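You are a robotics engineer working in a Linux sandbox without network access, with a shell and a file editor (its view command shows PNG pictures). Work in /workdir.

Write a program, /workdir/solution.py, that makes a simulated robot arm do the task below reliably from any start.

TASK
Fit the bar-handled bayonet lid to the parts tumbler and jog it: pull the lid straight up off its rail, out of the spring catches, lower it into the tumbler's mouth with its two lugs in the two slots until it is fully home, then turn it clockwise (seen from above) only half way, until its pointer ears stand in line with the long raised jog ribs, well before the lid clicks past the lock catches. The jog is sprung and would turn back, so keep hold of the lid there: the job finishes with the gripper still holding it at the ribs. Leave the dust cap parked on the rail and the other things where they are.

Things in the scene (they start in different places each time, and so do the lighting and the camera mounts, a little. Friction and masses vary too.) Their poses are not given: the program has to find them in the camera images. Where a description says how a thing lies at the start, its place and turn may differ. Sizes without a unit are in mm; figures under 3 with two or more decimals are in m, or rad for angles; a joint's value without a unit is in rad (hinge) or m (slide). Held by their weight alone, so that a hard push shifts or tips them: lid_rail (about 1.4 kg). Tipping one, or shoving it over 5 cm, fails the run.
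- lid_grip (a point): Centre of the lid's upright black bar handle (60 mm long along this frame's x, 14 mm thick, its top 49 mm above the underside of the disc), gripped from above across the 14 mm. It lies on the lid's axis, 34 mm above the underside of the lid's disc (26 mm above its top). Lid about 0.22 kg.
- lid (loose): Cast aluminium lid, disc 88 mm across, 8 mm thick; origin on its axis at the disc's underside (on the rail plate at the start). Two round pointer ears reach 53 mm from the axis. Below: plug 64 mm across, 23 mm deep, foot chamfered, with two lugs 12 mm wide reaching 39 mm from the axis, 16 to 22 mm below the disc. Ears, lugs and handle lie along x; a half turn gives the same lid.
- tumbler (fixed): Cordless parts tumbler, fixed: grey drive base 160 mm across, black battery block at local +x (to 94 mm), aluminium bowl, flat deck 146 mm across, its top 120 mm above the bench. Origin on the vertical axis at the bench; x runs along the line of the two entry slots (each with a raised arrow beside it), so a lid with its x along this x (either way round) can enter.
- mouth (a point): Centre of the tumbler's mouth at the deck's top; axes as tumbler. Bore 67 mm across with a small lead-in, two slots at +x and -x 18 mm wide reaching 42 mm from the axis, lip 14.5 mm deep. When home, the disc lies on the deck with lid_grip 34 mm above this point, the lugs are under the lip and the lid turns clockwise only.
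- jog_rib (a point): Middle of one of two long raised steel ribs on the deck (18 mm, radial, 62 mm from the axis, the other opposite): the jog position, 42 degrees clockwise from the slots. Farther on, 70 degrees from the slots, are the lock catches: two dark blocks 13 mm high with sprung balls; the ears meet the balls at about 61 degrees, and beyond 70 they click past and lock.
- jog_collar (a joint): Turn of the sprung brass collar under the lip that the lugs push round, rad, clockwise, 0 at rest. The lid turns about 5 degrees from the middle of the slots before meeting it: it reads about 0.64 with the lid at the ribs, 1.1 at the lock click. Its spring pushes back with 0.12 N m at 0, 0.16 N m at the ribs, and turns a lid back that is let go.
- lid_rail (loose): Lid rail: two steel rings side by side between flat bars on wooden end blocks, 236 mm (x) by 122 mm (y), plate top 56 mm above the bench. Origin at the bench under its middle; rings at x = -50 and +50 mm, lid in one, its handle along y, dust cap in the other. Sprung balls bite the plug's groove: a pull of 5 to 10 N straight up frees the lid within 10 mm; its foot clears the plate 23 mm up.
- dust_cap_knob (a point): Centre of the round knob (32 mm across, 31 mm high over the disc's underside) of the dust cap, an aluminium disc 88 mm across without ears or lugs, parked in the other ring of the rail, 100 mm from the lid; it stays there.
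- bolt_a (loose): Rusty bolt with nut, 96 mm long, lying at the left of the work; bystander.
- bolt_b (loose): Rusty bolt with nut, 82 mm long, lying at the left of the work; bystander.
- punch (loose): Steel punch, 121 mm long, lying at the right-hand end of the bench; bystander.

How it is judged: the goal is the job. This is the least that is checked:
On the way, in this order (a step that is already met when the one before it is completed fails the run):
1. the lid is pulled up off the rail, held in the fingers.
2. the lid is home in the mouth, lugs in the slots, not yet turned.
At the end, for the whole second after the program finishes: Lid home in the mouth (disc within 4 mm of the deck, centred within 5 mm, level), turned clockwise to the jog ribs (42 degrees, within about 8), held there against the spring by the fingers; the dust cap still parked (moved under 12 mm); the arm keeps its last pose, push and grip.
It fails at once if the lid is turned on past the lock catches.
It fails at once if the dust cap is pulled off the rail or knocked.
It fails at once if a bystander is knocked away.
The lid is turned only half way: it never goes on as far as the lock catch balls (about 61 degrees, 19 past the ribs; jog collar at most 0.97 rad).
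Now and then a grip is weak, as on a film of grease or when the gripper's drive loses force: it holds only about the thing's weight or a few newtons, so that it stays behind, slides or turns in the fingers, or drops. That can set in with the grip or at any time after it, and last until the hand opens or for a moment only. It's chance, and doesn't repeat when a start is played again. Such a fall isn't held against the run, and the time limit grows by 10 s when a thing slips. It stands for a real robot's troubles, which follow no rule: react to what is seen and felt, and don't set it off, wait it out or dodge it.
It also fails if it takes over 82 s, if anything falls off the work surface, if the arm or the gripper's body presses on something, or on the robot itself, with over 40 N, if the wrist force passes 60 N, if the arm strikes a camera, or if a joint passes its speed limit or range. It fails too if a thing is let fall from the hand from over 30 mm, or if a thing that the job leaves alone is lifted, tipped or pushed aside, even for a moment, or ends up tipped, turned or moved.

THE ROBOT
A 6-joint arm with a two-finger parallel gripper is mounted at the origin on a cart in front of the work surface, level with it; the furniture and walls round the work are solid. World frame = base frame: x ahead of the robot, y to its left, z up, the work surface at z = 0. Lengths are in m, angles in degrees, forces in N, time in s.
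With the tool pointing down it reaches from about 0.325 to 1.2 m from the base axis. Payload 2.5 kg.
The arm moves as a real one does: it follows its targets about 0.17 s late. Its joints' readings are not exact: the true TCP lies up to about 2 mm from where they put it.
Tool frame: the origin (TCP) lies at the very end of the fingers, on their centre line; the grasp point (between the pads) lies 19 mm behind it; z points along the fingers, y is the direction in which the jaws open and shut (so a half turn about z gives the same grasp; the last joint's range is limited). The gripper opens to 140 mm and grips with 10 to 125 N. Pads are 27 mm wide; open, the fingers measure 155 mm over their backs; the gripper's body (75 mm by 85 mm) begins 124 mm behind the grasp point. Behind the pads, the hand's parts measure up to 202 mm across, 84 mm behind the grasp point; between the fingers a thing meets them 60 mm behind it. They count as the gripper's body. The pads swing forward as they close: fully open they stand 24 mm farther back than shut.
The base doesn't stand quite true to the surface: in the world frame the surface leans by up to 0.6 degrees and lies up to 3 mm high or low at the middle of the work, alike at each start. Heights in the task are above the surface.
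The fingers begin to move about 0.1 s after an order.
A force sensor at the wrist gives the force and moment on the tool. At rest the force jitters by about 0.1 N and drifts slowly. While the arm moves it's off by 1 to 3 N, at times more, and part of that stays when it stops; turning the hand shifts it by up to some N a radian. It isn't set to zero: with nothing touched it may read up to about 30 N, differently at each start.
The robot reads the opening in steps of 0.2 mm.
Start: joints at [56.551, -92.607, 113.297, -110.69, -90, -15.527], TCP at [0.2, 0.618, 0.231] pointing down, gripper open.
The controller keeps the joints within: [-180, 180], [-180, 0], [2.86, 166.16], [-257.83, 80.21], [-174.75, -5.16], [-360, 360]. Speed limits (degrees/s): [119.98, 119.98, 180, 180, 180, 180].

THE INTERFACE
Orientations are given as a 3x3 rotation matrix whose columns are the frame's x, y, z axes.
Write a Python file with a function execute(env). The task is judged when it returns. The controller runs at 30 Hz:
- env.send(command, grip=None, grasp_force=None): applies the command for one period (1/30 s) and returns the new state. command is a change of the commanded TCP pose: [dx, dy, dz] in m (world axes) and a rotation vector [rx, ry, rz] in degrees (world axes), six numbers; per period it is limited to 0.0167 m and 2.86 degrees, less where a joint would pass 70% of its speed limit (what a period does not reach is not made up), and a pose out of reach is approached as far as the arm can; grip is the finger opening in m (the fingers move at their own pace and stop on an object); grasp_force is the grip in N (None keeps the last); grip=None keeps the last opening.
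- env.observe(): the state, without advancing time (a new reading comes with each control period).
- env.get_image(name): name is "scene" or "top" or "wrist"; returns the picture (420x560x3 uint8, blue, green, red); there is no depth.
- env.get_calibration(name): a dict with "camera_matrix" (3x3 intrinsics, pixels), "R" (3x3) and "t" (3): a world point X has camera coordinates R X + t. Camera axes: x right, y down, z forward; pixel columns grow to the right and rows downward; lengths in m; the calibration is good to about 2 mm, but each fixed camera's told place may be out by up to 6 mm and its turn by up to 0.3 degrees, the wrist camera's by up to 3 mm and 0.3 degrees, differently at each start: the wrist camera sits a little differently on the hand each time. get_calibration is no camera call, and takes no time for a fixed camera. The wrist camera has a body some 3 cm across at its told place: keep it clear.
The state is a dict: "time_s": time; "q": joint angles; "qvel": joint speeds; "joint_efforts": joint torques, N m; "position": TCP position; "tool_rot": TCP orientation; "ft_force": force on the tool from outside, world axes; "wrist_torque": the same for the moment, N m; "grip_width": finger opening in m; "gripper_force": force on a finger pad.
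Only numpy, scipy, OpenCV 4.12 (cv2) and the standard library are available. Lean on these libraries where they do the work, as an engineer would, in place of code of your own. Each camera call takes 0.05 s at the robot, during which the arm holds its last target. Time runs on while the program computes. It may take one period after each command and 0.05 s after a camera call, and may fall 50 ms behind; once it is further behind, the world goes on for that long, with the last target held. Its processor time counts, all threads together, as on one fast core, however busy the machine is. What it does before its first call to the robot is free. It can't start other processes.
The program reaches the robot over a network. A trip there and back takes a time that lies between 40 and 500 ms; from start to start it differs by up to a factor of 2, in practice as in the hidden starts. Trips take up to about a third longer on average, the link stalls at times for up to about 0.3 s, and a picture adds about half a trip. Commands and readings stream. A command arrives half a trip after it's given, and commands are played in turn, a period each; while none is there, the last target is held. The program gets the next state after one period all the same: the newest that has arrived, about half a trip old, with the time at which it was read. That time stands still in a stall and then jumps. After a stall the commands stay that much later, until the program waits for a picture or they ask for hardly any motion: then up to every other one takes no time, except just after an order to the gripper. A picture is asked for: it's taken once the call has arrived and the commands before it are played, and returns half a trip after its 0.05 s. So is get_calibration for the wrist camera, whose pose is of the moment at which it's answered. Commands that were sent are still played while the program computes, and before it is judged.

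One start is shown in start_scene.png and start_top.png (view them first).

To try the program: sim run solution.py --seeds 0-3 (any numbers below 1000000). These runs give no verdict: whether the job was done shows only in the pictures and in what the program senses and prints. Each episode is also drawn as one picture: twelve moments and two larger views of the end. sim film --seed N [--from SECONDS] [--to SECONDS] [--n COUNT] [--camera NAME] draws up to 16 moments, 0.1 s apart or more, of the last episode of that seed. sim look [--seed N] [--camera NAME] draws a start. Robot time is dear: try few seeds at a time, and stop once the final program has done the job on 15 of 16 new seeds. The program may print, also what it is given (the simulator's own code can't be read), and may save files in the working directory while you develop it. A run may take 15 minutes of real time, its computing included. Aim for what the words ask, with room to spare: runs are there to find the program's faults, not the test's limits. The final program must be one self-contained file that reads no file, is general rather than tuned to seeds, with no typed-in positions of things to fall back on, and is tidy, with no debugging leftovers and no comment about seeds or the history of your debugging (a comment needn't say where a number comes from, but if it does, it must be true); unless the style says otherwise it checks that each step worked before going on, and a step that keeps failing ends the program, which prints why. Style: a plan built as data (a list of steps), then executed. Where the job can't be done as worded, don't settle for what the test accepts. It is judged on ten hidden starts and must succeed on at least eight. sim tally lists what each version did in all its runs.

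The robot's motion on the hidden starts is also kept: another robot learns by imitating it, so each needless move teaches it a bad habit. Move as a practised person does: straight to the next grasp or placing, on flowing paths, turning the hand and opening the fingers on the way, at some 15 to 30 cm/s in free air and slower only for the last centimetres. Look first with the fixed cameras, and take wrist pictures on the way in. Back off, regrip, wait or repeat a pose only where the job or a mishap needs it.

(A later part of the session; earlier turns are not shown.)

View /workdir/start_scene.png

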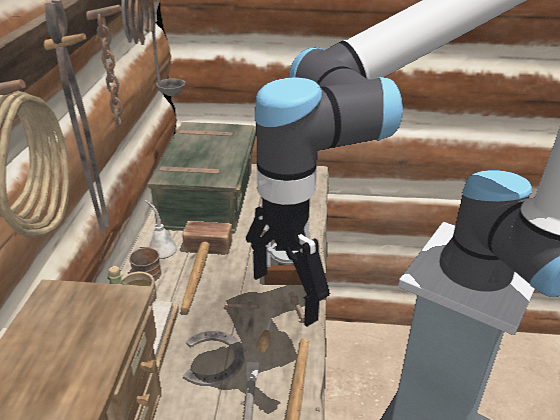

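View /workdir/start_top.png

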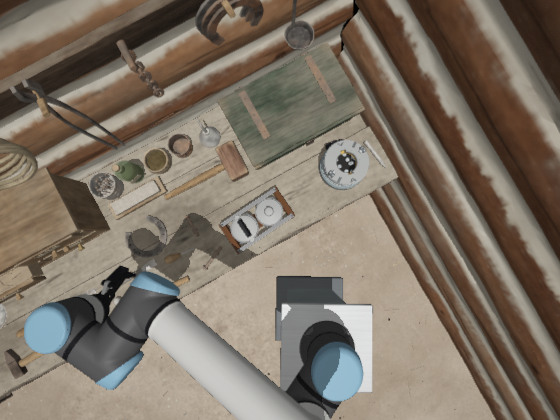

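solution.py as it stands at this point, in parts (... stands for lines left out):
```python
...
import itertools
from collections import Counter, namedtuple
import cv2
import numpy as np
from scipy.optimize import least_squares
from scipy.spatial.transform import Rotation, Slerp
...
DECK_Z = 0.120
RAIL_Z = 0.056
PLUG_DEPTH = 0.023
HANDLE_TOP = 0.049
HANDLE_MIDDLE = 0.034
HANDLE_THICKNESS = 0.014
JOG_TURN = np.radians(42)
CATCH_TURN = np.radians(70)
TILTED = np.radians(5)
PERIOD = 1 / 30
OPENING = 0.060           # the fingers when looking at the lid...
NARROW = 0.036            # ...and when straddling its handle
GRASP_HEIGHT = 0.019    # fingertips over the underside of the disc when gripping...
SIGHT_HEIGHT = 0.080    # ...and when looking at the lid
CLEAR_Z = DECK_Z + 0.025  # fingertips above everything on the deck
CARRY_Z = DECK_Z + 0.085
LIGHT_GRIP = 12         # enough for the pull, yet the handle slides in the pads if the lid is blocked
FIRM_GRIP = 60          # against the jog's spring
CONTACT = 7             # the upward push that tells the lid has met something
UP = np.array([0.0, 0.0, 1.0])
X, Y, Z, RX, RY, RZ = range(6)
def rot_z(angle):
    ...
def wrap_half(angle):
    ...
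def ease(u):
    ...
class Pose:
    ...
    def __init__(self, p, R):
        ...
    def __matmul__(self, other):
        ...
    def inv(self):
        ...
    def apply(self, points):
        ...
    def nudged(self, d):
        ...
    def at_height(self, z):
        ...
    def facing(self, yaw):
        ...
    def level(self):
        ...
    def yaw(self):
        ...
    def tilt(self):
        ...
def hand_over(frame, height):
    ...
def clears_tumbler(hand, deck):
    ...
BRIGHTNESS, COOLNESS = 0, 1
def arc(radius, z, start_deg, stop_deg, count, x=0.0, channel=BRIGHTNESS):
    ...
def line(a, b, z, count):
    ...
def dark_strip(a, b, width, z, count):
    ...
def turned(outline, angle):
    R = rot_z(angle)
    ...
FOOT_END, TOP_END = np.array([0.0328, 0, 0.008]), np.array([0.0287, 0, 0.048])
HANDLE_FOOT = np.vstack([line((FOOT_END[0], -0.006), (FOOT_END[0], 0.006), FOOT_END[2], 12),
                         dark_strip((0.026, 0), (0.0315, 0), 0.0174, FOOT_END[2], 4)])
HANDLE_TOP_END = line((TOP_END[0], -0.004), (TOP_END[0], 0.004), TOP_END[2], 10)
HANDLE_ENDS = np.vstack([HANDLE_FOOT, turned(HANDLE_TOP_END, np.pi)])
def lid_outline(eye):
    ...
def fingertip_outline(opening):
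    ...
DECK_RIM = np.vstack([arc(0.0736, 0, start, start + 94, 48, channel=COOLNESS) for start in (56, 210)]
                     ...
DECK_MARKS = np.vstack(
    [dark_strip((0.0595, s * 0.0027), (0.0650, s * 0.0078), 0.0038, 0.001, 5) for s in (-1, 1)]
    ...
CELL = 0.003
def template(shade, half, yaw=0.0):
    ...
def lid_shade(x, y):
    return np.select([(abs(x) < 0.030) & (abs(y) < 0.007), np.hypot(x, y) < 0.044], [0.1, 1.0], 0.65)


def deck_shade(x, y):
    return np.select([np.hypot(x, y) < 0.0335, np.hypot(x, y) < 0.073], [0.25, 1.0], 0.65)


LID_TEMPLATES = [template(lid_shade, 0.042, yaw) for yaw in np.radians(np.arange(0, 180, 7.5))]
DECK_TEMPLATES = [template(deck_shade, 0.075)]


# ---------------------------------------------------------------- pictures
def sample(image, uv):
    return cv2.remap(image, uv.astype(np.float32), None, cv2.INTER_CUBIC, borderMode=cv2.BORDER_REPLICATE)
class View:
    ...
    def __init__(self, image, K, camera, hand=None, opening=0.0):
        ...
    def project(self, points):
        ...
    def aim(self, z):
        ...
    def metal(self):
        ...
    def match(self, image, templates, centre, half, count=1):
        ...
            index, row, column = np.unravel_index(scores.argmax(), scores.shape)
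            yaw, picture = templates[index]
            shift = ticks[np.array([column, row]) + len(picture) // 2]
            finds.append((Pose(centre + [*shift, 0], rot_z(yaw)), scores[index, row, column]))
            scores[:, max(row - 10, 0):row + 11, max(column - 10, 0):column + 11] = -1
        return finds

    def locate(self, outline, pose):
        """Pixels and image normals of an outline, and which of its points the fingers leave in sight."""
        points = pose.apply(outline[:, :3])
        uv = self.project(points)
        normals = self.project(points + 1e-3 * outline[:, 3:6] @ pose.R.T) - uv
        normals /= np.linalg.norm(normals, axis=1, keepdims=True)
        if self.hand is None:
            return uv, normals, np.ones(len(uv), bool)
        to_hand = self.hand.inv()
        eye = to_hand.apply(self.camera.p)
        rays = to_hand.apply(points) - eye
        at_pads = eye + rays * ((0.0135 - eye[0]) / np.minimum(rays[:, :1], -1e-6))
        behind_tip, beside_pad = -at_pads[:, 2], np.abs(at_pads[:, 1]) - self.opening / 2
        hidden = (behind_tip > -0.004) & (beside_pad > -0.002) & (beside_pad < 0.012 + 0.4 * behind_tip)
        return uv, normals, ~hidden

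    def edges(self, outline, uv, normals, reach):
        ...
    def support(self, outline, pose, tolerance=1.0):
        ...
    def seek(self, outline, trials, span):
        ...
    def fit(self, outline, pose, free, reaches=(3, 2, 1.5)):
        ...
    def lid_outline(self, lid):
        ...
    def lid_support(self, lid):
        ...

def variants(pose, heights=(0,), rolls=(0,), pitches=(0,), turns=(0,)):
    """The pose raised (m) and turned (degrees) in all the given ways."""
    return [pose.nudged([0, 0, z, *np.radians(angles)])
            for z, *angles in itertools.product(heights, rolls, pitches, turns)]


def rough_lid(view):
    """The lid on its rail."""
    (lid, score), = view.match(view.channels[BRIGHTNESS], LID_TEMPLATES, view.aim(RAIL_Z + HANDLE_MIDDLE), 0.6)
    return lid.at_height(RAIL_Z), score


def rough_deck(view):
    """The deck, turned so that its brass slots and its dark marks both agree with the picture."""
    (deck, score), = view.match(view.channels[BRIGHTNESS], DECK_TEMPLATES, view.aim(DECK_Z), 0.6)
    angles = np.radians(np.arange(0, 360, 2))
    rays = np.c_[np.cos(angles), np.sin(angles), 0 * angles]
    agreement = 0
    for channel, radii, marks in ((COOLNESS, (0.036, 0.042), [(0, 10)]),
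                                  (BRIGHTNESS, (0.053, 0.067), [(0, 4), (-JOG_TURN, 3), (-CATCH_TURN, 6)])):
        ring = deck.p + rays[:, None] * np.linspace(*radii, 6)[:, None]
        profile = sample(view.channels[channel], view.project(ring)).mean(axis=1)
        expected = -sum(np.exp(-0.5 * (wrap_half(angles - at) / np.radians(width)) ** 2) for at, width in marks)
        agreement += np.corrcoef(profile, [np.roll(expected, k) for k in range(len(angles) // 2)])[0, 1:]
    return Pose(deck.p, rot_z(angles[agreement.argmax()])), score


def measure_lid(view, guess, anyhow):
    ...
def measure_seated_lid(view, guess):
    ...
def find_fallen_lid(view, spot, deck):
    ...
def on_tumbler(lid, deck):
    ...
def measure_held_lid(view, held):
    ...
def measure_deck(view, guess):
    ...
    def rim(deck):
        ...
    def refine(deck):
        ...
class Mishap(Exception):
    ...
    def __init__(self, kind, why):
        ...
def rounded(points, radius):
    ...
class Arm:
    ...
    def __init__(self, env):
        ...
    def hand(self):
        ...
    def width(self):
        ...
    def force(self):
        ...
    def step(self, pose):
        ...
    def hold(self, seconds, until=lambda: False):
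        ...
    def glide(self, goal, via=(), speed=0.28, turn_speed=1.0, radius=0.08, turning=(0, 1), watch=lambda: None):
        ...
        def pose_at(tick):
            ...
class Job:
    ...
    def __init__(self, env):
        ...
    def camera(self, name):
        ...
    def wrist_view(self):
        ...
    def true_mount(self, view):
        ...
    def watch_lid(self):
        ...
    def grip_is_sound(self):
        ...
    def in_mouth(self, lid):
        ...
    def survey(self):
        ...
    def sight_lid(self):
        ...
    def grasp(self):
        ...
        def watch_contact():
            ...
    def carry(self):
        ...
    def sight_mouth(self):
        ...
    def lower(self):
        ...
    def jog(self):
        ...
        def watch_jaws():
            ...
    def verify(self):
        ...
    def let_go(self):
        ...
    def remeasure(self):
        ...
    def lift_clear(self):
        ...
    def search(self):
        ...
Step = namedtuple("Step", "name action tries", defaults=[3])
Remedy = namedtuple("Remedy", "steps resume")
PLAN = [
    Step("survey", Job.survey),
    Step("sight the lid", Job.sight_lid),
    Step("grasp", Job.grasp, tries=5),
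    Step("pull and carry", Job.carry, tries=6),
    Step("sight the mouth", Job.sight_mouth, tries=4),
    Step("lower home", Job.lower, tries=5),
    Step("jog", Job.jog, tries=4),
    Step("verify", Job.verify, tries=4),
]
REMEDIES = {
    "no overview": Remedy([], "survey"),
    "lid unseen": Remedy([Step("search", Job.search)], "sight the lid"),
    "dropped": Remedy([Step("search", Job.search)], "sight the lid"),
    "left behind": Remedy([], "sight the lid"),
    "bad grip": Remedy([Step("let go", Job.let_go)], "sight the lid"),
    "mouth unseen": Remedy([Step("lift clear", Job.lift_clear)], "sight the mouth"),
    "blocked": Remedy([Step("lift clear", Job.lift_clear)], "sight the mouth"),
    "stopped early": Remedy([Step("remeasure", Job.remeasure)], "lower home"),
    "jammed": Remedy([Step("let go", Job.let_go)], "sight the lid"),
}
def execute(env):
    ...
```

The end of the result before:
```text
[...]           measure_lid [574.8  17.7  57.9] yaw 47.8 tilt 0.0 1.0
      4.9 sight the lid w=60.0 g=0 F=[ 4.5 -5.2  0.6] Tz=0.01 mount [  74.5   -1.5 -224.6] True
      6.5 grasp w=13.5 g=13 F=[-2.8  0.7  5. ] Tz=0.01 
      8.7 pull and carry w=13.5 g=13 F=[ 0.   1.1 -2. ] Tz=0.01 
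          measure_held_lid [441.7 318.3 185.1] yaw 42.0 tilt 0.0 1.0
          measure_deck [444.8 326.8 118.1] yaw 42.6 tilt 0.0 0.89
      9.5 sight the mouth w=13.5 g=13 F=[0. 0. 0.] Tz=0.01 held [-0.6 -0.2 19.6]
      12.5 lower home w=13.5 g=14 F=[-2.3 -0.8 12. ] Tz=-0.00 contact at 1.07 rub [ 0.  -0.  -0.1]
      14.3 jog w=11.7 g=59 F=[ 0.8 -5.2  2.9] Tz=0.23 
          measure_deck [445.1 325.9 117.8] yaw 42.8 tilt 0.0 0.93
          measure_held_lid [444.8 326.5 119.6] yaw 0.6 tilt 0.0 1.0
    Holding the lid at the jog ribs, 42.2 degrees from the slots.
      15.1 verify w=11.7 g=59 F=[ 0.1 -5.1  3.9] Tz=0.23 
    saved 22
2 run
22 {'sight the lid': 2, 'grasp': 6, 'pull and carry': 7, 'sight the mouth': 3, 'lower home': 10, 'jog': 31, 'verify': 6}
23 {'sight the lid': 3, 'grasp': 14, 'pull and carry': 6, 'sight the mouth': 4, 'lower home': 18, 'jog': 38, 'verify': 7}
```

```bash
cd /workdir; sim run solution.py --seeds 200-215 > final.txt; grep -v -e drawn -e printed final.txt | sed 's/peaks (.*): //'; python3 -c "
import cv2,numpy as np,re
o=[]
for s,f in re.findall(r'seed (\d+) drawn, picture: (\S+)',open('final.txt').read()):
    i=cv2.imread(f)[675:];t=np.hstack([cv2.resize(i[130:330,200:400],(260,260)),cv2.resize(i[90:330,770:1050],(260,260))]);cv2.putText(t,s,(5,20),0,.7,(255,0,0),2);o.append(t)
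cv2.imwrite('m.png',np.vstack([np.hstack(o[i:i+4]) for i in range(0,16,4)]))"; sim tally | tail -25
```

View /workdir/m.png

```text
seed 200: ran (16.72 s, 0.22 s of it while the program computed)
  {'wrist_N': 9.84, 'joint_speed': 0.27}
    Holding the lid at the jog ribs, 42.0 degrees from the slots.
seed 201: ran (17.09 s, 0.17 s of it while the program computed)
  {'wrist_N': 12.72, 'joint_speed': 0.29}
    Holding the lid at the jog ribs, 42.6 degrees from the slots.
seed 202: ran (18.17 s, 0.15 s of it while the program computed)
  {'wrist_N': 20.29, 'joint_speed': 0.29}
    Holding the lid at the jog ribs, 42.4 degrees from the slots.
seed 203: ran (19.54 s, 0.1 s of it while the program computed)
  {'wrist_N': 15.46, 'joint_speed': 0.28}
    Holding the lid at the jog ribs, 42.0 degrees from the slots.
seed 204: ran (24.72 s, 0.6 s of it while the program computed)
  {'wrist_N': 13.82, 'joint_speed': 0.27}
    Step 'pull and carry' failed: the lid slipped out of the fingers.
    Holding the lid at the jog ribs, 42.3 degrees from the slots.
seed 205: ran (17.77 s, 0.13 s of it while the program computed)
  {'wrist_N': 9.86, 'joint_speed': 0.28}
    Holding the lid at the jog ribs, 42.1 degrees from the slots.
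seed 206: ran (11.46 s, 1.11 s of it while the program computed)
  {'wrist_N': 1.47, 'joint_speed': 0.33}
    Step 'sight the lid' failed: the wrist camera doesn't show the lid where it should be.
    Step 'search' failed: the lid isn't to be seen standing handle up.
    Step 'search' failed: the lid isn't to be seen standing handle up.
    Step 'search' failed: the lid isn't to be seen standing handle up.
    Giving up at 'search': the lid isn't to be seen standing handle up.
seed 207: ran (16.72 s, 0.21 s of it while the program computed)
  {'wrist_N': 10.79, 'joint_speed': 0.27}
    Holding the lid at the jog ribs, 42.3 degrees from the slots.
seed 208: ran (16.67 s, 0.08 s of it while the program computed)
  {'wrist_N': 24.34, 'joint_speed': 0.28}
    Holding the lid at the jog ribs, 42.1 degrees from the slots.
seed 209: ran (15.94 s, 0.28 s of it while the program computed)
  {'wrist_N': 30.88, 'joint_speed': 0.28}
    Holding the lid at the jog ribs, 42.0 degrees from the slots.
seed 210: ran (22.02 s, 0.48 s of it while the program computed)
  {'wrist_N': 17.36, 'joint_speed': 0.29}
    Step 'pull and carry' failed: the lid slipped out of the fingers.
    Holding the lid at the jog ribs, 41.9 degrees from the slots.
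seed 211: ran (17.11 s, 0.18 s of it while the program computed)
  {'wrist_N': 15.31, 'joint_speed': 0.28}
    Holding the lid at the jog ribs, 42.1 degrees from the slots.
seed 212: ran (16.8 s, 0.12 s of it while the program computed)
  {'wrist_N': 11.14, 'joint_speed': 0.27}
    Holding the lid at the jog ribs, 42.3 degrees from the slots.
seed 213: ran (16.9 s, 0.19 s of it while the program computed)
  {'wrist_N': 12.24, 'joint_speed': 0.25}
    Holding the lid at the jog ribs, 42.1 degrees from the slots.
seed 214: ran (18.87 s, 0.16 s of it while the program computed)
  {'wrist_N': 19.33, 'joint_speed': 0.27}
    Holding the lid at the jog ribs, 42.5 degrees from the slots.
seed 215: ran (18.67 s, 0.09 s of it while the program computed)
  {'wrist_N': 15.52, 'joint_speed': 0.28}
    Holding the lid at the jog ribs, 42.3 degrees from the slots.
16 run
versions 1-6: 11 runs
version 7, fa.py: 2 runs, on seeds 8-9; peak wrist force 6 N, highest fall 86 mm, largest shift of a thing to be left alone 8 mm
version 8, fb.py: 2 runs, on seeds 10-11; peak wrist force 72 N, highest fall 31 mm, largest shift of a thing to be left alone 0 mm
version 9, fa.py: 1 runs, on seeds 8; peak wrist force 60 N, highest fall 95 mm, largest shift of a thing to be left alone 0 mm
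version 10, fb.py: 1 runs, on seeds 10; peak wrist force 17 N, highest fall 38 mm, largest shift of a thing to be left alone 0 mm
version 11, fc.py: 1 runs, on seeds 12; peak wrist force 61 N, highest fall 0 mm, largest shift of a thing to be left alone 0 mm
version 12, fc.py: 2 runs, on seeds 12-13; peak wrist force 38 N, highest fall 3 mm, largest shift of a thing to be left alone 0 mm
version 13, fa.py: 2 runs, on seeds 14-15; peak wrist force 6 N, highest fall 121 mm, largest shift of a thing to be left alone 1 mm
version 14, dev.py: 4 runs, on seeds 16-19; peak wrist force 35 N, highest fall 0 mm, largest shift of a thing to be left alone 0 mm
version 15, solution.py: 16 runs, on seeds 100-115; peak wrist force 52 N, highest fall 0 mm, largest shift of a thing to be left alone 0 mm
version 16, dev.py: 1 runs, on seeds 112; peak wrist force 24 N, highest fall 0 mm, largest shift of a thing to be left alone 0 mm
version 17, dev.py: 2 runs, on seeds 100,111; peak wrist force 37 N, highest fall 0 mm, largest shift of a thing to be left alone 0 mm
version 18, solution.py as it stands: 16 runs, on seeds 200-215; peak wrist force 31 N, highest fall 0 mm, largest shift of a thing to be left alone 0 mm
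```

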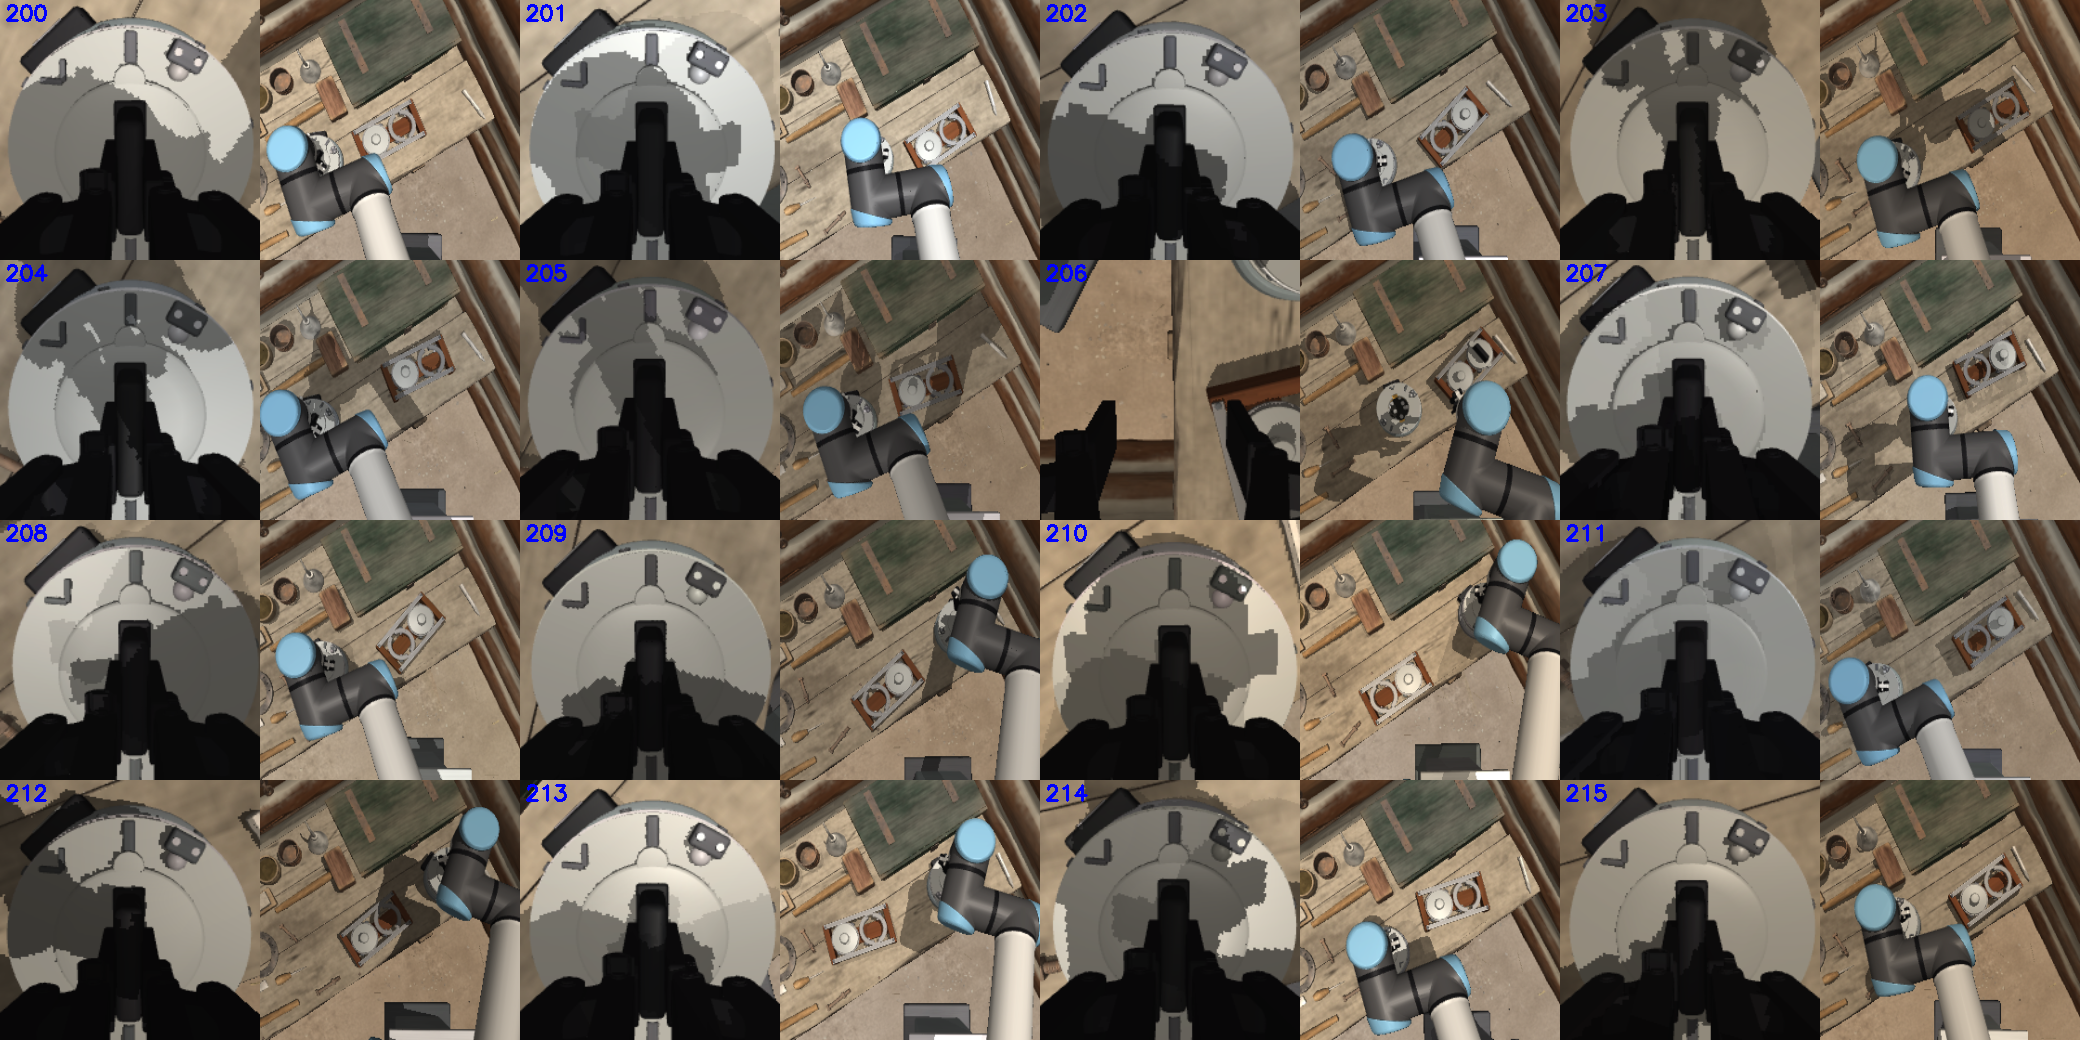

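```bash
cd /workdir; for s in $(seq 200 215) $(seq 100 115) $(seq 300 419); do f=$(sim look --seed $s --camera top | awk '{print $2}'); mv $f tops/$s.png; done; ls tops | wc -l
cat > t10.py <<'E'
from solution import *
import pickle,glob,os
np.set_printoptions(precision=3,suppress=True,linewidth=200)
c=pickle.load(open('d/p0_0.pkl','rb'))['top'][1]
rows=[]
for f in sorted(glob.glob('tops/*.png'),key=lambda f:int(os.path.basename(f)[:-4])):
    v=View(cv2.imread(f),c['camera_matrix'],Pose(c['t'],c['R']).inv())
    L=v.match(v.channels[0],LID_TEMPLATES,v.aim(.09),.6,2);D=v.match(v.channels[0],DECK_TEMPLATES,v.aim(.12),.6,2)
    rows.append((L[0][1]-L[1][1],f,L[0][0].p,round(np.degrees(L[0][0].yaw)),L[0][1],L[1][0].p,L[1][1],D[0][1],D[1][1]))
for r in sorted(rows,key=lambda r:r[0])[:14]:print(r)
print('deck',min(r[7] for r in rows),max(r[8] for r in rows),min(r[7]-r[8] for r in rows))
E
python3 t10.py; python3 -c "
import cv2;cv2.imwrite('m.png',cv2.resize(cv2.imread('tops/206.png')[100:300,160:430],None,fx=4,fy=4,interpolation=cv2.INTER_CUBIC))"
```

View /workdir/m.png

```text
176
(np.float32(0.0014073253), 'tops/362.png', array([0.453, 0.05 , 0.09 ]), 120, np.float32(0.72913337), array([0.621, 0.035, 0.09 ]), np.float32(0.72772604), np.float32(0.73720074), np.float32(0.4924973))
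(np.float32(0.0031293035), 'tops/348.png', array([0.483, 0.206, 0.09 ]), 45, np.float32(0.78500044), array([0.681, 0.005, 0.09 ]), np.float32(0.78187114), np.float32(0.7716918), np.float32(0.49710864))
(np.float32(0.006330669), 'tops/409.png', array([0.444, 0.038, 0.09 ]), 112, np.float32(0.7529829), array([0.618, 0.038, 0.09 ]), np.float32(0.74665225), np.float32(0.7906807), np.float32(0.4859175))
(np.float32(0.007291436), 'tops/396.png', array([0.291, 0.521, 0.09 ]), 128, np.float32(0.71292424), array([ 0.627, -0.046,  0.09 ]), np.float32(0.7056328), np.float32(0.8224918), np.float32(0.48218617))
(np.float32(0.007994533), 'tops/379.png', array([0.429, 0.071, 0.09 ]), 120, np.float32(0.714674), array([0.552, 0.128, 0.09 ]), np.float32(0.70667946), np.float32(0.8644965), np.float32(0.4926945))
(np.float32(0.00978452), 'tops/111.png', array([0.576, 0.02 , 0.09 ]), 45, np.float32(0.68056715), array([0.078, 0.158, 0.09 ]), np.float32(0.6707826), np.float32(0.8296458), np.float32(0.47984707))
(np.float32(0.010139883), 'tops/215.png', array([ 0.621, -0.007,  0.09 ]), 30, np.float32(0.7159277), array([0.333, 0.548, 0.09 ]), np.float32(0.70578784), np.float32(0.8444502), np.float32(0.4819477))
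(np.float32(0.014535606), 'tops/417.png', array([0.558, 0.02 , 0.09 ]), 45, np.float32(0.6663802), array([0.429, 0.473, 0.09 ]), np.float32(0.6518446), np.float32(0.67521423), np.float32(0.48420313))
(np.float32(0.01610589), 'tops/344.png', array([ 0.657, -0.037,  0.09 ]), 22, np.float32(0.73239017), array([0.441, 0.044, 0.09 ]), np.float32(0.7162843), np.float32(0.8328114), np.float32(0.49293128))
(np.float32(0.01665616), 'tops/203.png', array([ 0.606, -0.034,  0.09 ]), 30, np.float32(0.6971666), array([0.396, 0.167, 0.09 ]), np.float32(0.68051046), np.float32(0.5448389), np.float32(0.47024268))
(np.float32(0.0174011), 'tops/386.png', array([ 0.597, -0.004,  0.09 ]), 22, np.float32(0.75035983), array([0.438, 0.047, 0.09 ]), np.float32(0.73295873), np.float32(0.8406908), np.float32(0.52569145))
(np.float32(0.019574702), 'tops/384.png', array([0.558, 0.083, 0.09 ]), 30, np.float32(0.74765295), array([0.447, 0.068, 0.09 ]), np.float32(0.72807825), np.float32(0.8183773), np.float32(0.50674534))
(np.float32(0.020632386), 'tops/408.png', array([0.435, 0.053, 0.09 ]), 120, np.float32(0.7568724), array([0.564, 0.092, 0.09 ]), np.float32(0.73624), np.float32(0.78840566), np.float32(0.48074758))
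(np.float32(0.023046494), 'tops/354.png', array([0.441, 0.047, 0.09 ]), 120, np.float32(0.71803373), array([0.417, 0.374, 0.09 ]), np.float32(0.69498724), np.float32(0.8055357), np.float32(0.43348932))
deck 0.53412294 0.58550423 0.074596226
```

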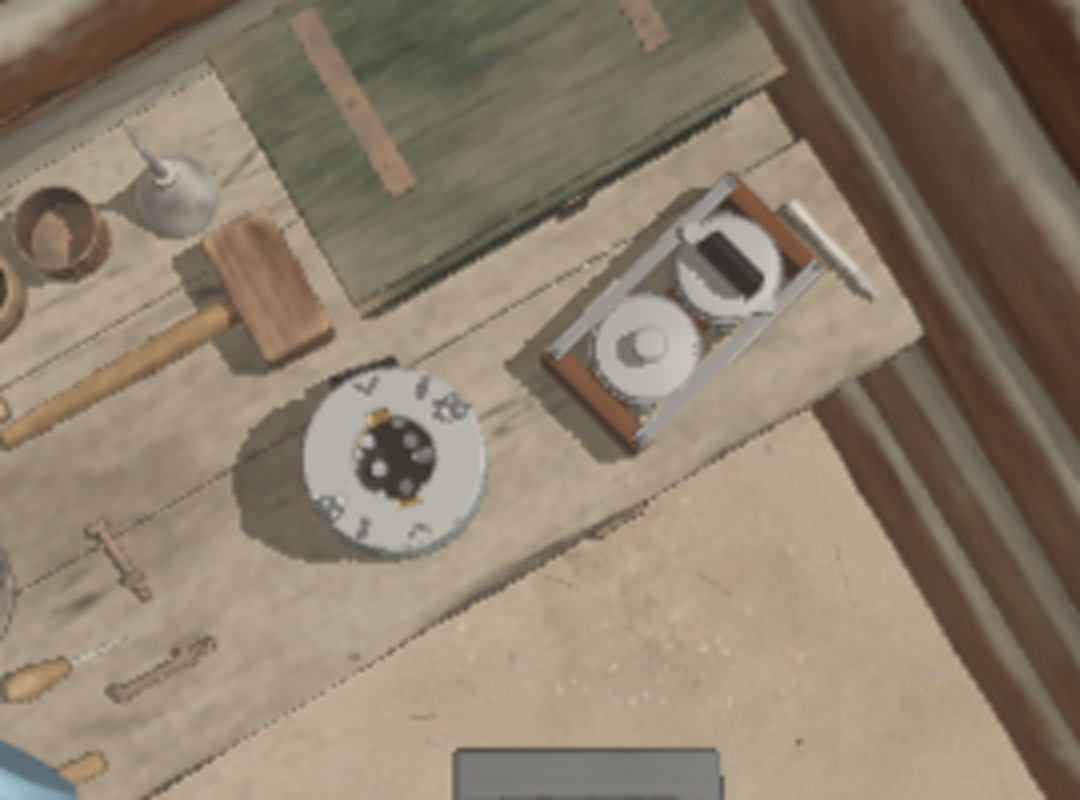

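```bash
cd /workdir; cp solution.py v18.py; python3 - <<'E'
s=open('solution.py').read()
def rep(a,b,n=1):
    global s
    assert s.count(a)==n,a
    s=s.replace(a,b)
rep('''LID_TEMPLATES = [''','''def rail_tint(x, y):
    """Grey discs and bars between brown end blocks, in the frame of a lid that has the dust cap at +y."""
    along = abs(y - 0.050)
    grey = (np.hypot(x, along - 0.050) < 0.046) | ((abs(abs(x) - 0.054) < 0.007) & (along < 0.118))
    return np.select([grey, (abs(x) < 0.050) & (abs(along - 0.108) < 0.010)], [1.0, -2.0], 0.0)


def deck_tint(x, y):
    return (np.hypot(x, y) < 0.075) * 1.0


LID_TEMPLATES = [''')
rep('''    def locate(self''','''    def tint_match(self, tint, pose, xs, ys):
        """How well the picture's colour, whatever the shadows, follows a pattern over a patch of a frame."""
        x, y = np.meshgrid(np.arange(*xs, CELL), np.arange(*ys, CELL))
        uv = self.project(pose.apply(np.dstack([x, y, 0 * x])))
        bright, cool = (sample(channel, uv) for channel in self.channels)
        return np.corrcoef((cool / (bright + 10)).ravel(), tint(x, y).ravel())[0, 1]

    def locate(self''')
a=s.index('def rough_lid');b=s.index('def rough_deck')
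s=s[:a]+'''def rough_lid(view):
    """The dark bar on a bright disc that also has the colours of the rail round it."""
    finds = []
    for lid, score in view.match(view.channels[BRIGHTNESS], LID_TEMPLATES, view.aim(RAIL_Z + HANDLE_MIDDLE), 0.6, 20):
        lid = lid.at_height(RAIL_Z)
        tint = max(view.tint_match(rail_tint, rail, (-0.07, 0.07), (-0.08, 0.18))
                   for rail in variants(lid, turns=(0, 180)))
        finds.append((lid, (score + tint) / 2))
    return max(finds, key=lambda find: find[1])


'''+s[b:]
rep('''    (deck, score), = view.match(view.channels[BRIGHTNESS], DECK_TEMPLATES, view.aim(DECK_Z), 0.6)
''','''    finds = [(deck, (score + view.tint_match(deck_tint, deck, (-0.1, 0.1), (-0.1, 0.1))) / 2)
             for deck, score in view.match(view.channels[BRIGHTNESS], DECK_TEMPLATES, view.aim(DECK_Z), 0.6, 8)]
    deck, score = max(finds, key=lambda find: find[1])
''')
open('solution.py','w').write(s)
E
cat > t11.py <<'E'
import solution,builtins,time
from solution import *
import pickle,glob,os
np.set_printoptions(precision=3,suppress=True,linewidth=200)
c=pickle.load(open('d/p0_0.pkl','rb'))['top'][1]
last=[]
def mx(*a,**k):
    if 'key' in k: last[:]=sorted(a[0],key=lambda f:-f[1])
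    return builtins.max(*a,**k)
solution.max=mx
rows=[];tiles=[]
for f in sorted(glob.glob('tops/*.png'),key=lambda f:int(os.path.basename(f)[:-4])):
    im=cv2.imread(f);t=time.process_time();v=View(im,c['camera_matrix'],Pose(c['t'],c['R']).inv())
    L,a=rough_lid(v);a2=last[1][1];D,b=rough_deck(v);b2=last[1][1];t=time.process_time()-t
    rows.append((a,a-a2,b,b-b2,np.degrees(L.yaw),np.degrees(wrap_half(D.yaw-.5)+.5),np.linalg.norm((L.p-D.p)[:2]),t,int(os.path.basename(f)[:-4])))
    g=np.linspace(.08,-.08,54);y,x=np.meshgrid(g,g);P=np.dstack([x,y,0*x])
    tiles.append(np.hstack([sample(im,v.project(Q.apply(P))) for Q in(L.at_height(.08),D.facing(.5))]))
R=np.array(rows);print(R.min(0),R.max(0),sep='\n')
for j in range(4):print(j,R[R[:,j].argsort()[:4]][:,[j,8]].ravel())
cv2.imwrite('m.png',cv2.resize(np.vstack([np.hstack(tiles[i:i+11]) for i in range(0,176,11)]),None,fx=1.6,fy=1.6,interpolation=cv2.INTER_CUBIC))
E
python3 t11.py
```

View /workdir/m.png

```text
[ 0.711  0.258  0.6    0.159 15.    -2.     0.176  0.239  0.   ]
[  0.884   0.452   0.85    0.537  52.5    68.      0.505   0.463 419.   ]
0 [  0.711 206.      0.717 417.      0.718 111.      0.733 215.   ]
1 [  0.258 354.      0.269  20.      0.27  417.      0.277 206.   ]
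2 [  0.6   358.      0.612 204.      0.617 106.      0.624 348.   ]
3 [  0.159 367.      0.243 348.      0.248 106.      0.25  358.   ]
```

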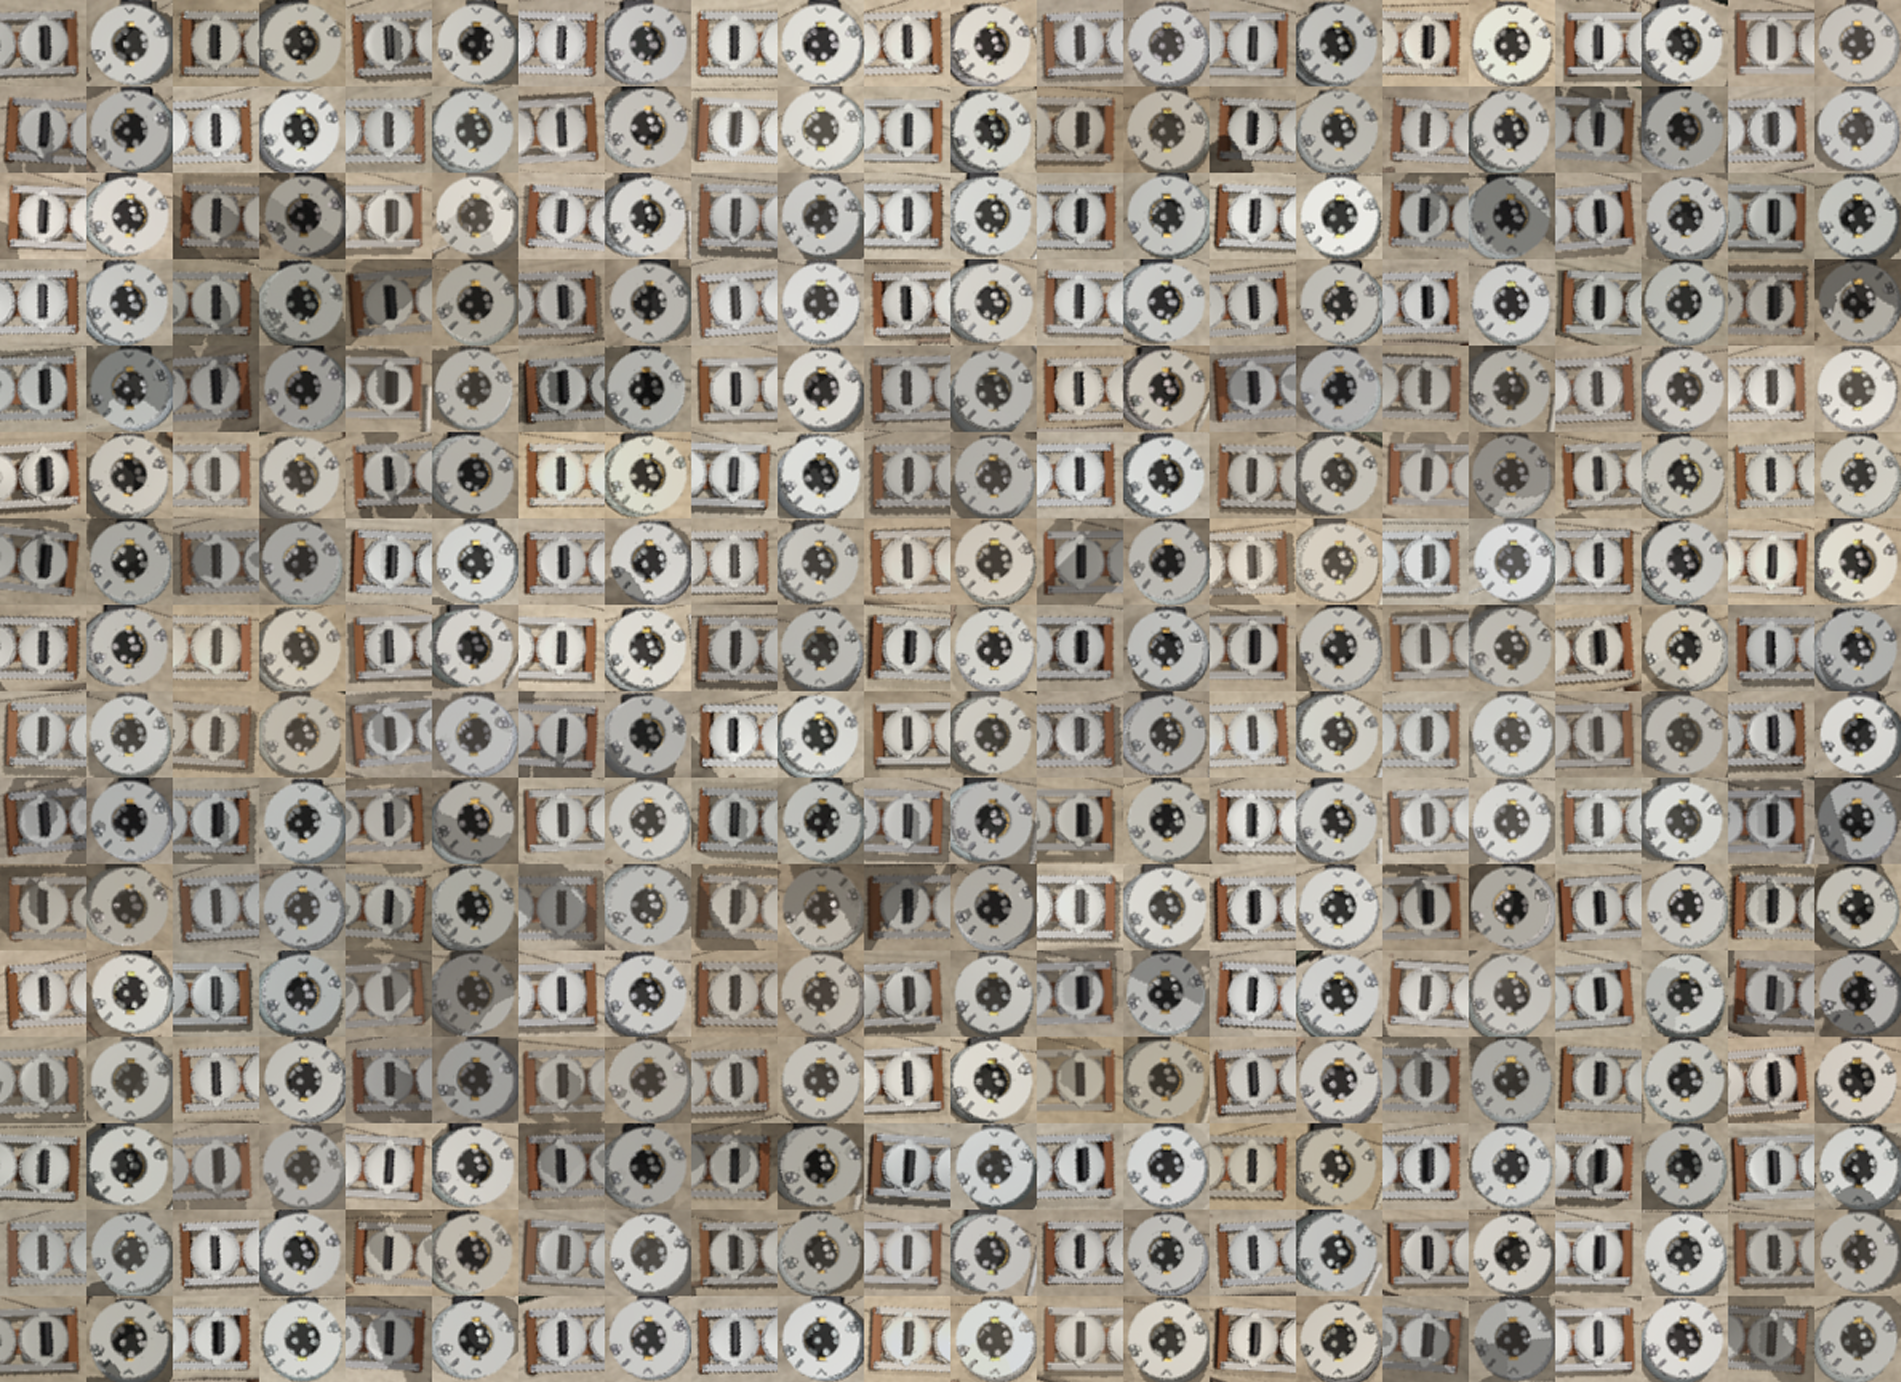

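```bash
cd /workdir; sim run solution.py --seeds 206 | grep -v drawn; sim run solution.py --seeds 500-515 > final.txt; grep -v -e drawn -e printed final.txt | sed 's/peaks (.*): //'; python3 -c "
import cv2,numpy as np,re
o=[]
for s,f in re.findall(r'seed (\d+) drawn, picture: (\S+)',open('final.txt').read()):
    i=cv2.imread(f)[675:];t=np.hstack([cv2.resize(i[130:330,200:400],(260,260)),cv2.resize(i[90:330,770:1050],(260,260))]);cv2.putText(t,s,(5,20),0,.7,(255,0,0),2);o.append(t)
cv2.imwrite('m.png',np.vstack([np.hstack(o[i:i+4]) for i in range(0,16,4)]))"; sim tally | tail -3; awk 'length>120' solution.py; grep -n -i -e seed -e 'open(' -e debug solution.py
```

View /workdir/m.png

```text
seed 206: ran (17.72 s, 0.24 s of it while the program computed)
  peaks (forces smoothed over 0.04 s; joint_speed as a share of its limit): {'wrist_N': 23.4, 'joint_speed': 0.27}
  printed:
    Holding the lid at the jog ribs, 42.1 degrees from the slots.
1 run
seed 500: ran (15.56 s, 0.23 s of it while the program computed)
  {'wrist_N': 33.57, 'joint_speed': 0.26}
    Holding the lid at the jog ribs, 42.3 degrees from the slots.
seed 501: ran (18.52 s, 0.14 s of it while the program computed)
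  {'wrist_N': 16.84, 'joint_speed': 0.26}
    Holding the lid at the jog ribs, 42.2 degrees from the slots.
seed 502: ran (16.35 s, 0.42 s of it while the program computed)
  {'wrist_N': 20.44, 'joint_speed': 0.27}
    Holding the lid at the jog ribs, 42.2 degrees from the slots.
seed 503: ran (17.16 s, 0.43 s of it while the program computed)
  {'wrist_N': 11.73, 'joint_speed': 0.28}
    Holding the lid at the jog ribs, 42.3 degrees from the slots.
seed 504: ran (15.41 s, 0.08 s of it while the program computed)
  {'wrist_N': 11.43, 'joint_speed': 0.26}
    Holding the lid at the jog ribs, 42.1 degrees from the slots.
seed 505: ran (17.88 s, 0.16 s of it while the program computed)
  {'wrist_N': 9.97, 'joint_speed': 0.35}
    Holding the lid at the jog ribs, 42.3 degrees from the slots.
seed 506: ran (16.37 s, 0.18 s of it while the program computed)
  {'wrist_N': 14.83, 'joint_speed': 0.28}
    Holding the lid at the jog ribs, 42.2 degrees from the slots.
seed 507: ran (17.22 s, 0.34 s of it while the program computed)
  {'wrist_N': 13.87, 'joint_speed': 0.27}
    Holding the lid at the jog ribs, 42.4 degrees from the slots.
seed 508: ran (17.54 s, 0.12 s of it while the program computed)
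  {'wrist_N': 15.11, 'joint_speed': 0.25}
    Holding the lid at the jog ribs, 42.0 degrees from the slots.
seed 509: ran (16.45 s, 0.27 s of it while the program computed)
  {'wrist_N': 22.46, 'joint_speed': 0.28}
    Holding the lid at the jog ribs, 42.1 degrees from the slots.
seed 510: ran (17.66 s, 0.23 s of it while the program computed)
  {'wrist_N': 19.36, 'joint_speed': 0.28}
    Holding the lid at the jog ribs, 42.2 degrees from the slots.
seed 511: ran (21.05 s, 0.34 s of it while the program computed)
  {'wrist_N': 29.82, 'joint_speed': 0.27}
    Step 'pull and carry' failed: the lid slipped out of the fingers.
    Holding the lid at the jog ribs, 42.3 degrees from the slots.
seed 512: ran (17.85 s, 0.1 s of it while the program computed)
  {'wrist_N': 9.89, 'joint_speed': 0.3}
    Holding the lid at the jog ribs, 42.2 degrees from the slots.
seed 513: ran (21.25 s, 0.42 s of it while the program computed)
  {'wrist_N': 12.92, 'joint_speed': 0.27}
    Step 'pull and carry' failed: the lid slipped out of the fingers.
    Holding the lid at the jog ribs, 42.1 degrees from the slots.
seed 514: ran (18.52 s, 0.28 s of it while the program computed)
  {'wrist_N': 10.22, 'joint_speed': 0.27}
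    Holding the lid at the jog ribs, 42.1 degrees from the slots.
seed 515: ran (16.66 s, 0.12 s of it while the program computed)
  {'wrist_N': 15.41, 'joint_speed': 0.35}
    Holding the lid at the jog ribs, 42.1 degrees from the slots.
16 run
version 17, dev.py: 2 runs, on seeds 100,111; peak wrist force 37 N, highest fall 0 mm, largest shift of a thing to be left alone 0 mm
version 18, solution.py: 16 runs, on seeds 200-215; peak wrist force 31 N, highest fall 0 mm, largest shift of a thing to be left alone 0 mm
version 19, solution.py as it stands: 17 runs, on seeds 206,500-515; peak wrist force 34 N, highest fall 0 mm, largest shift of a thing to be left alone 0 mm
```

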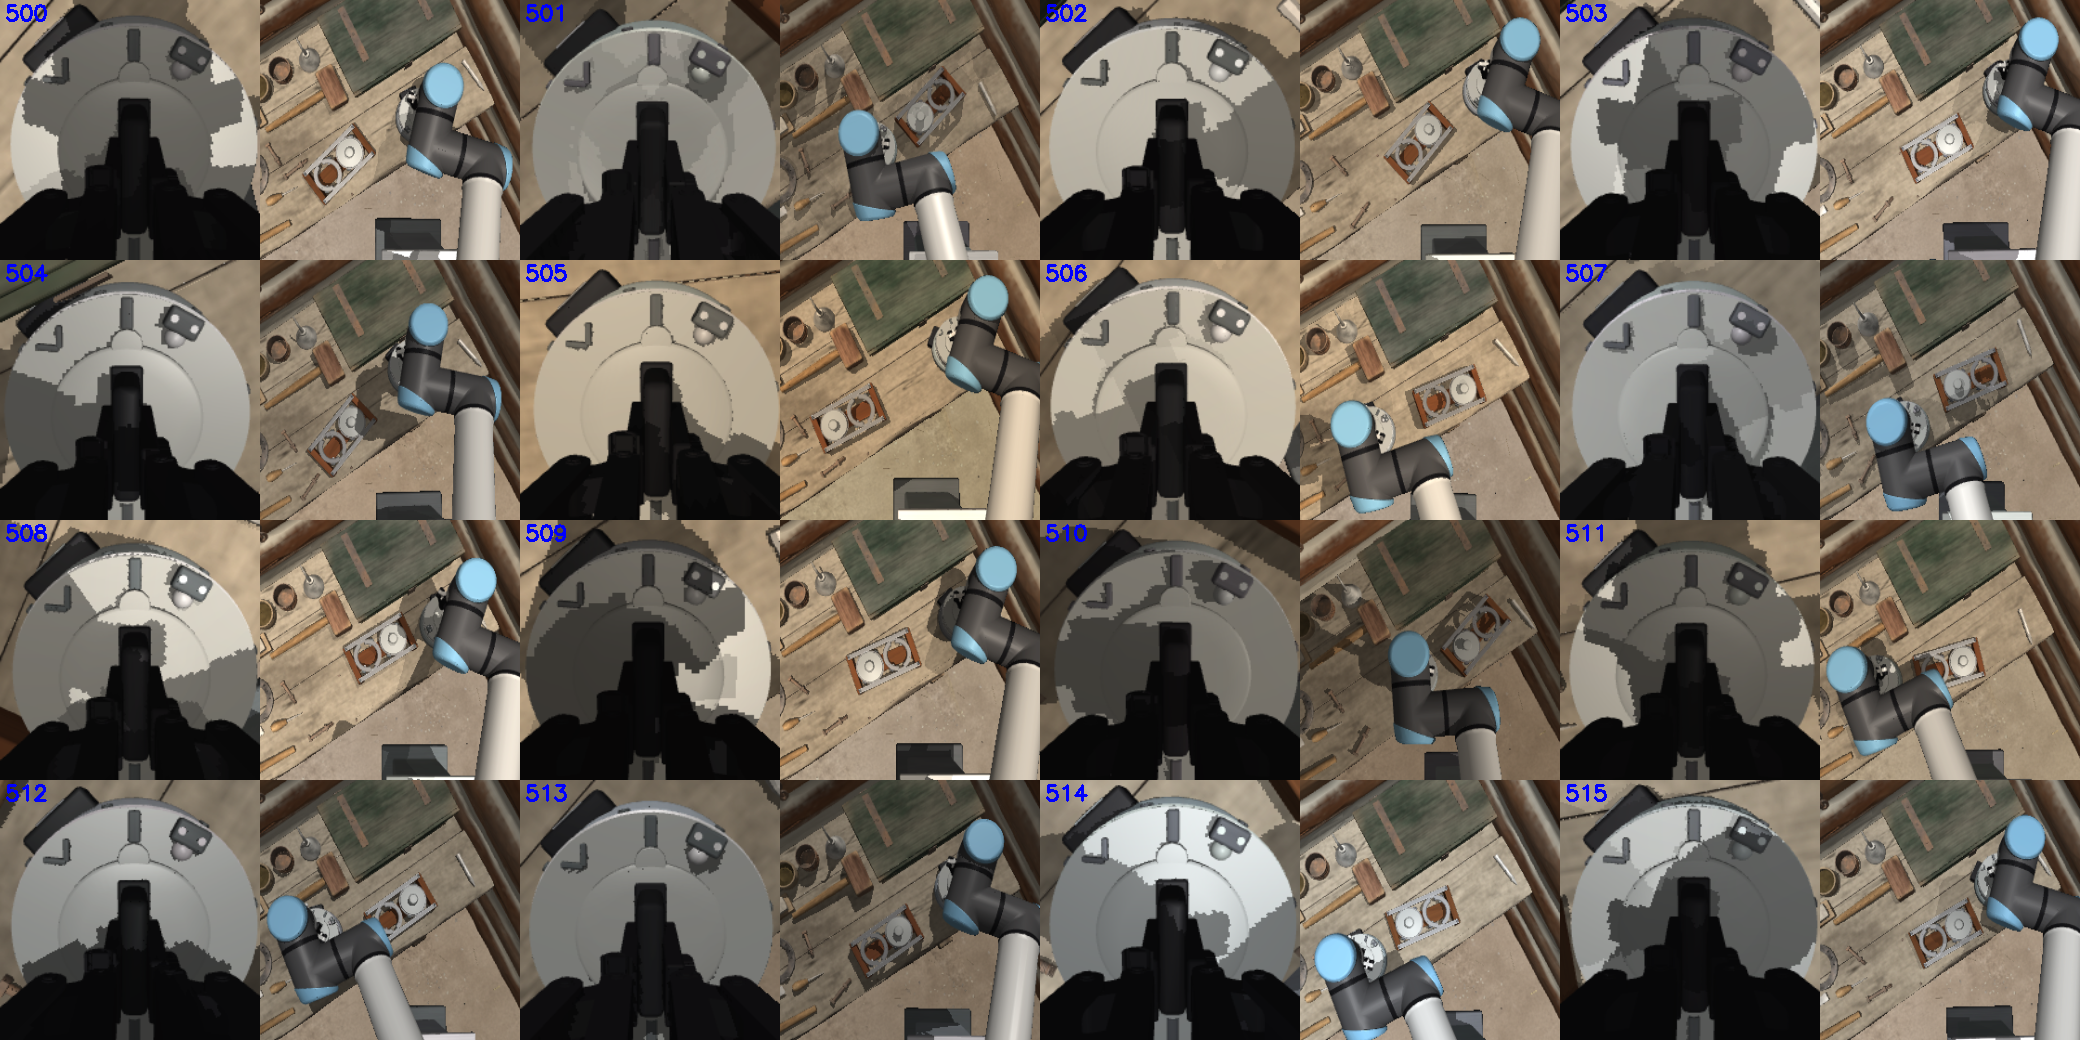

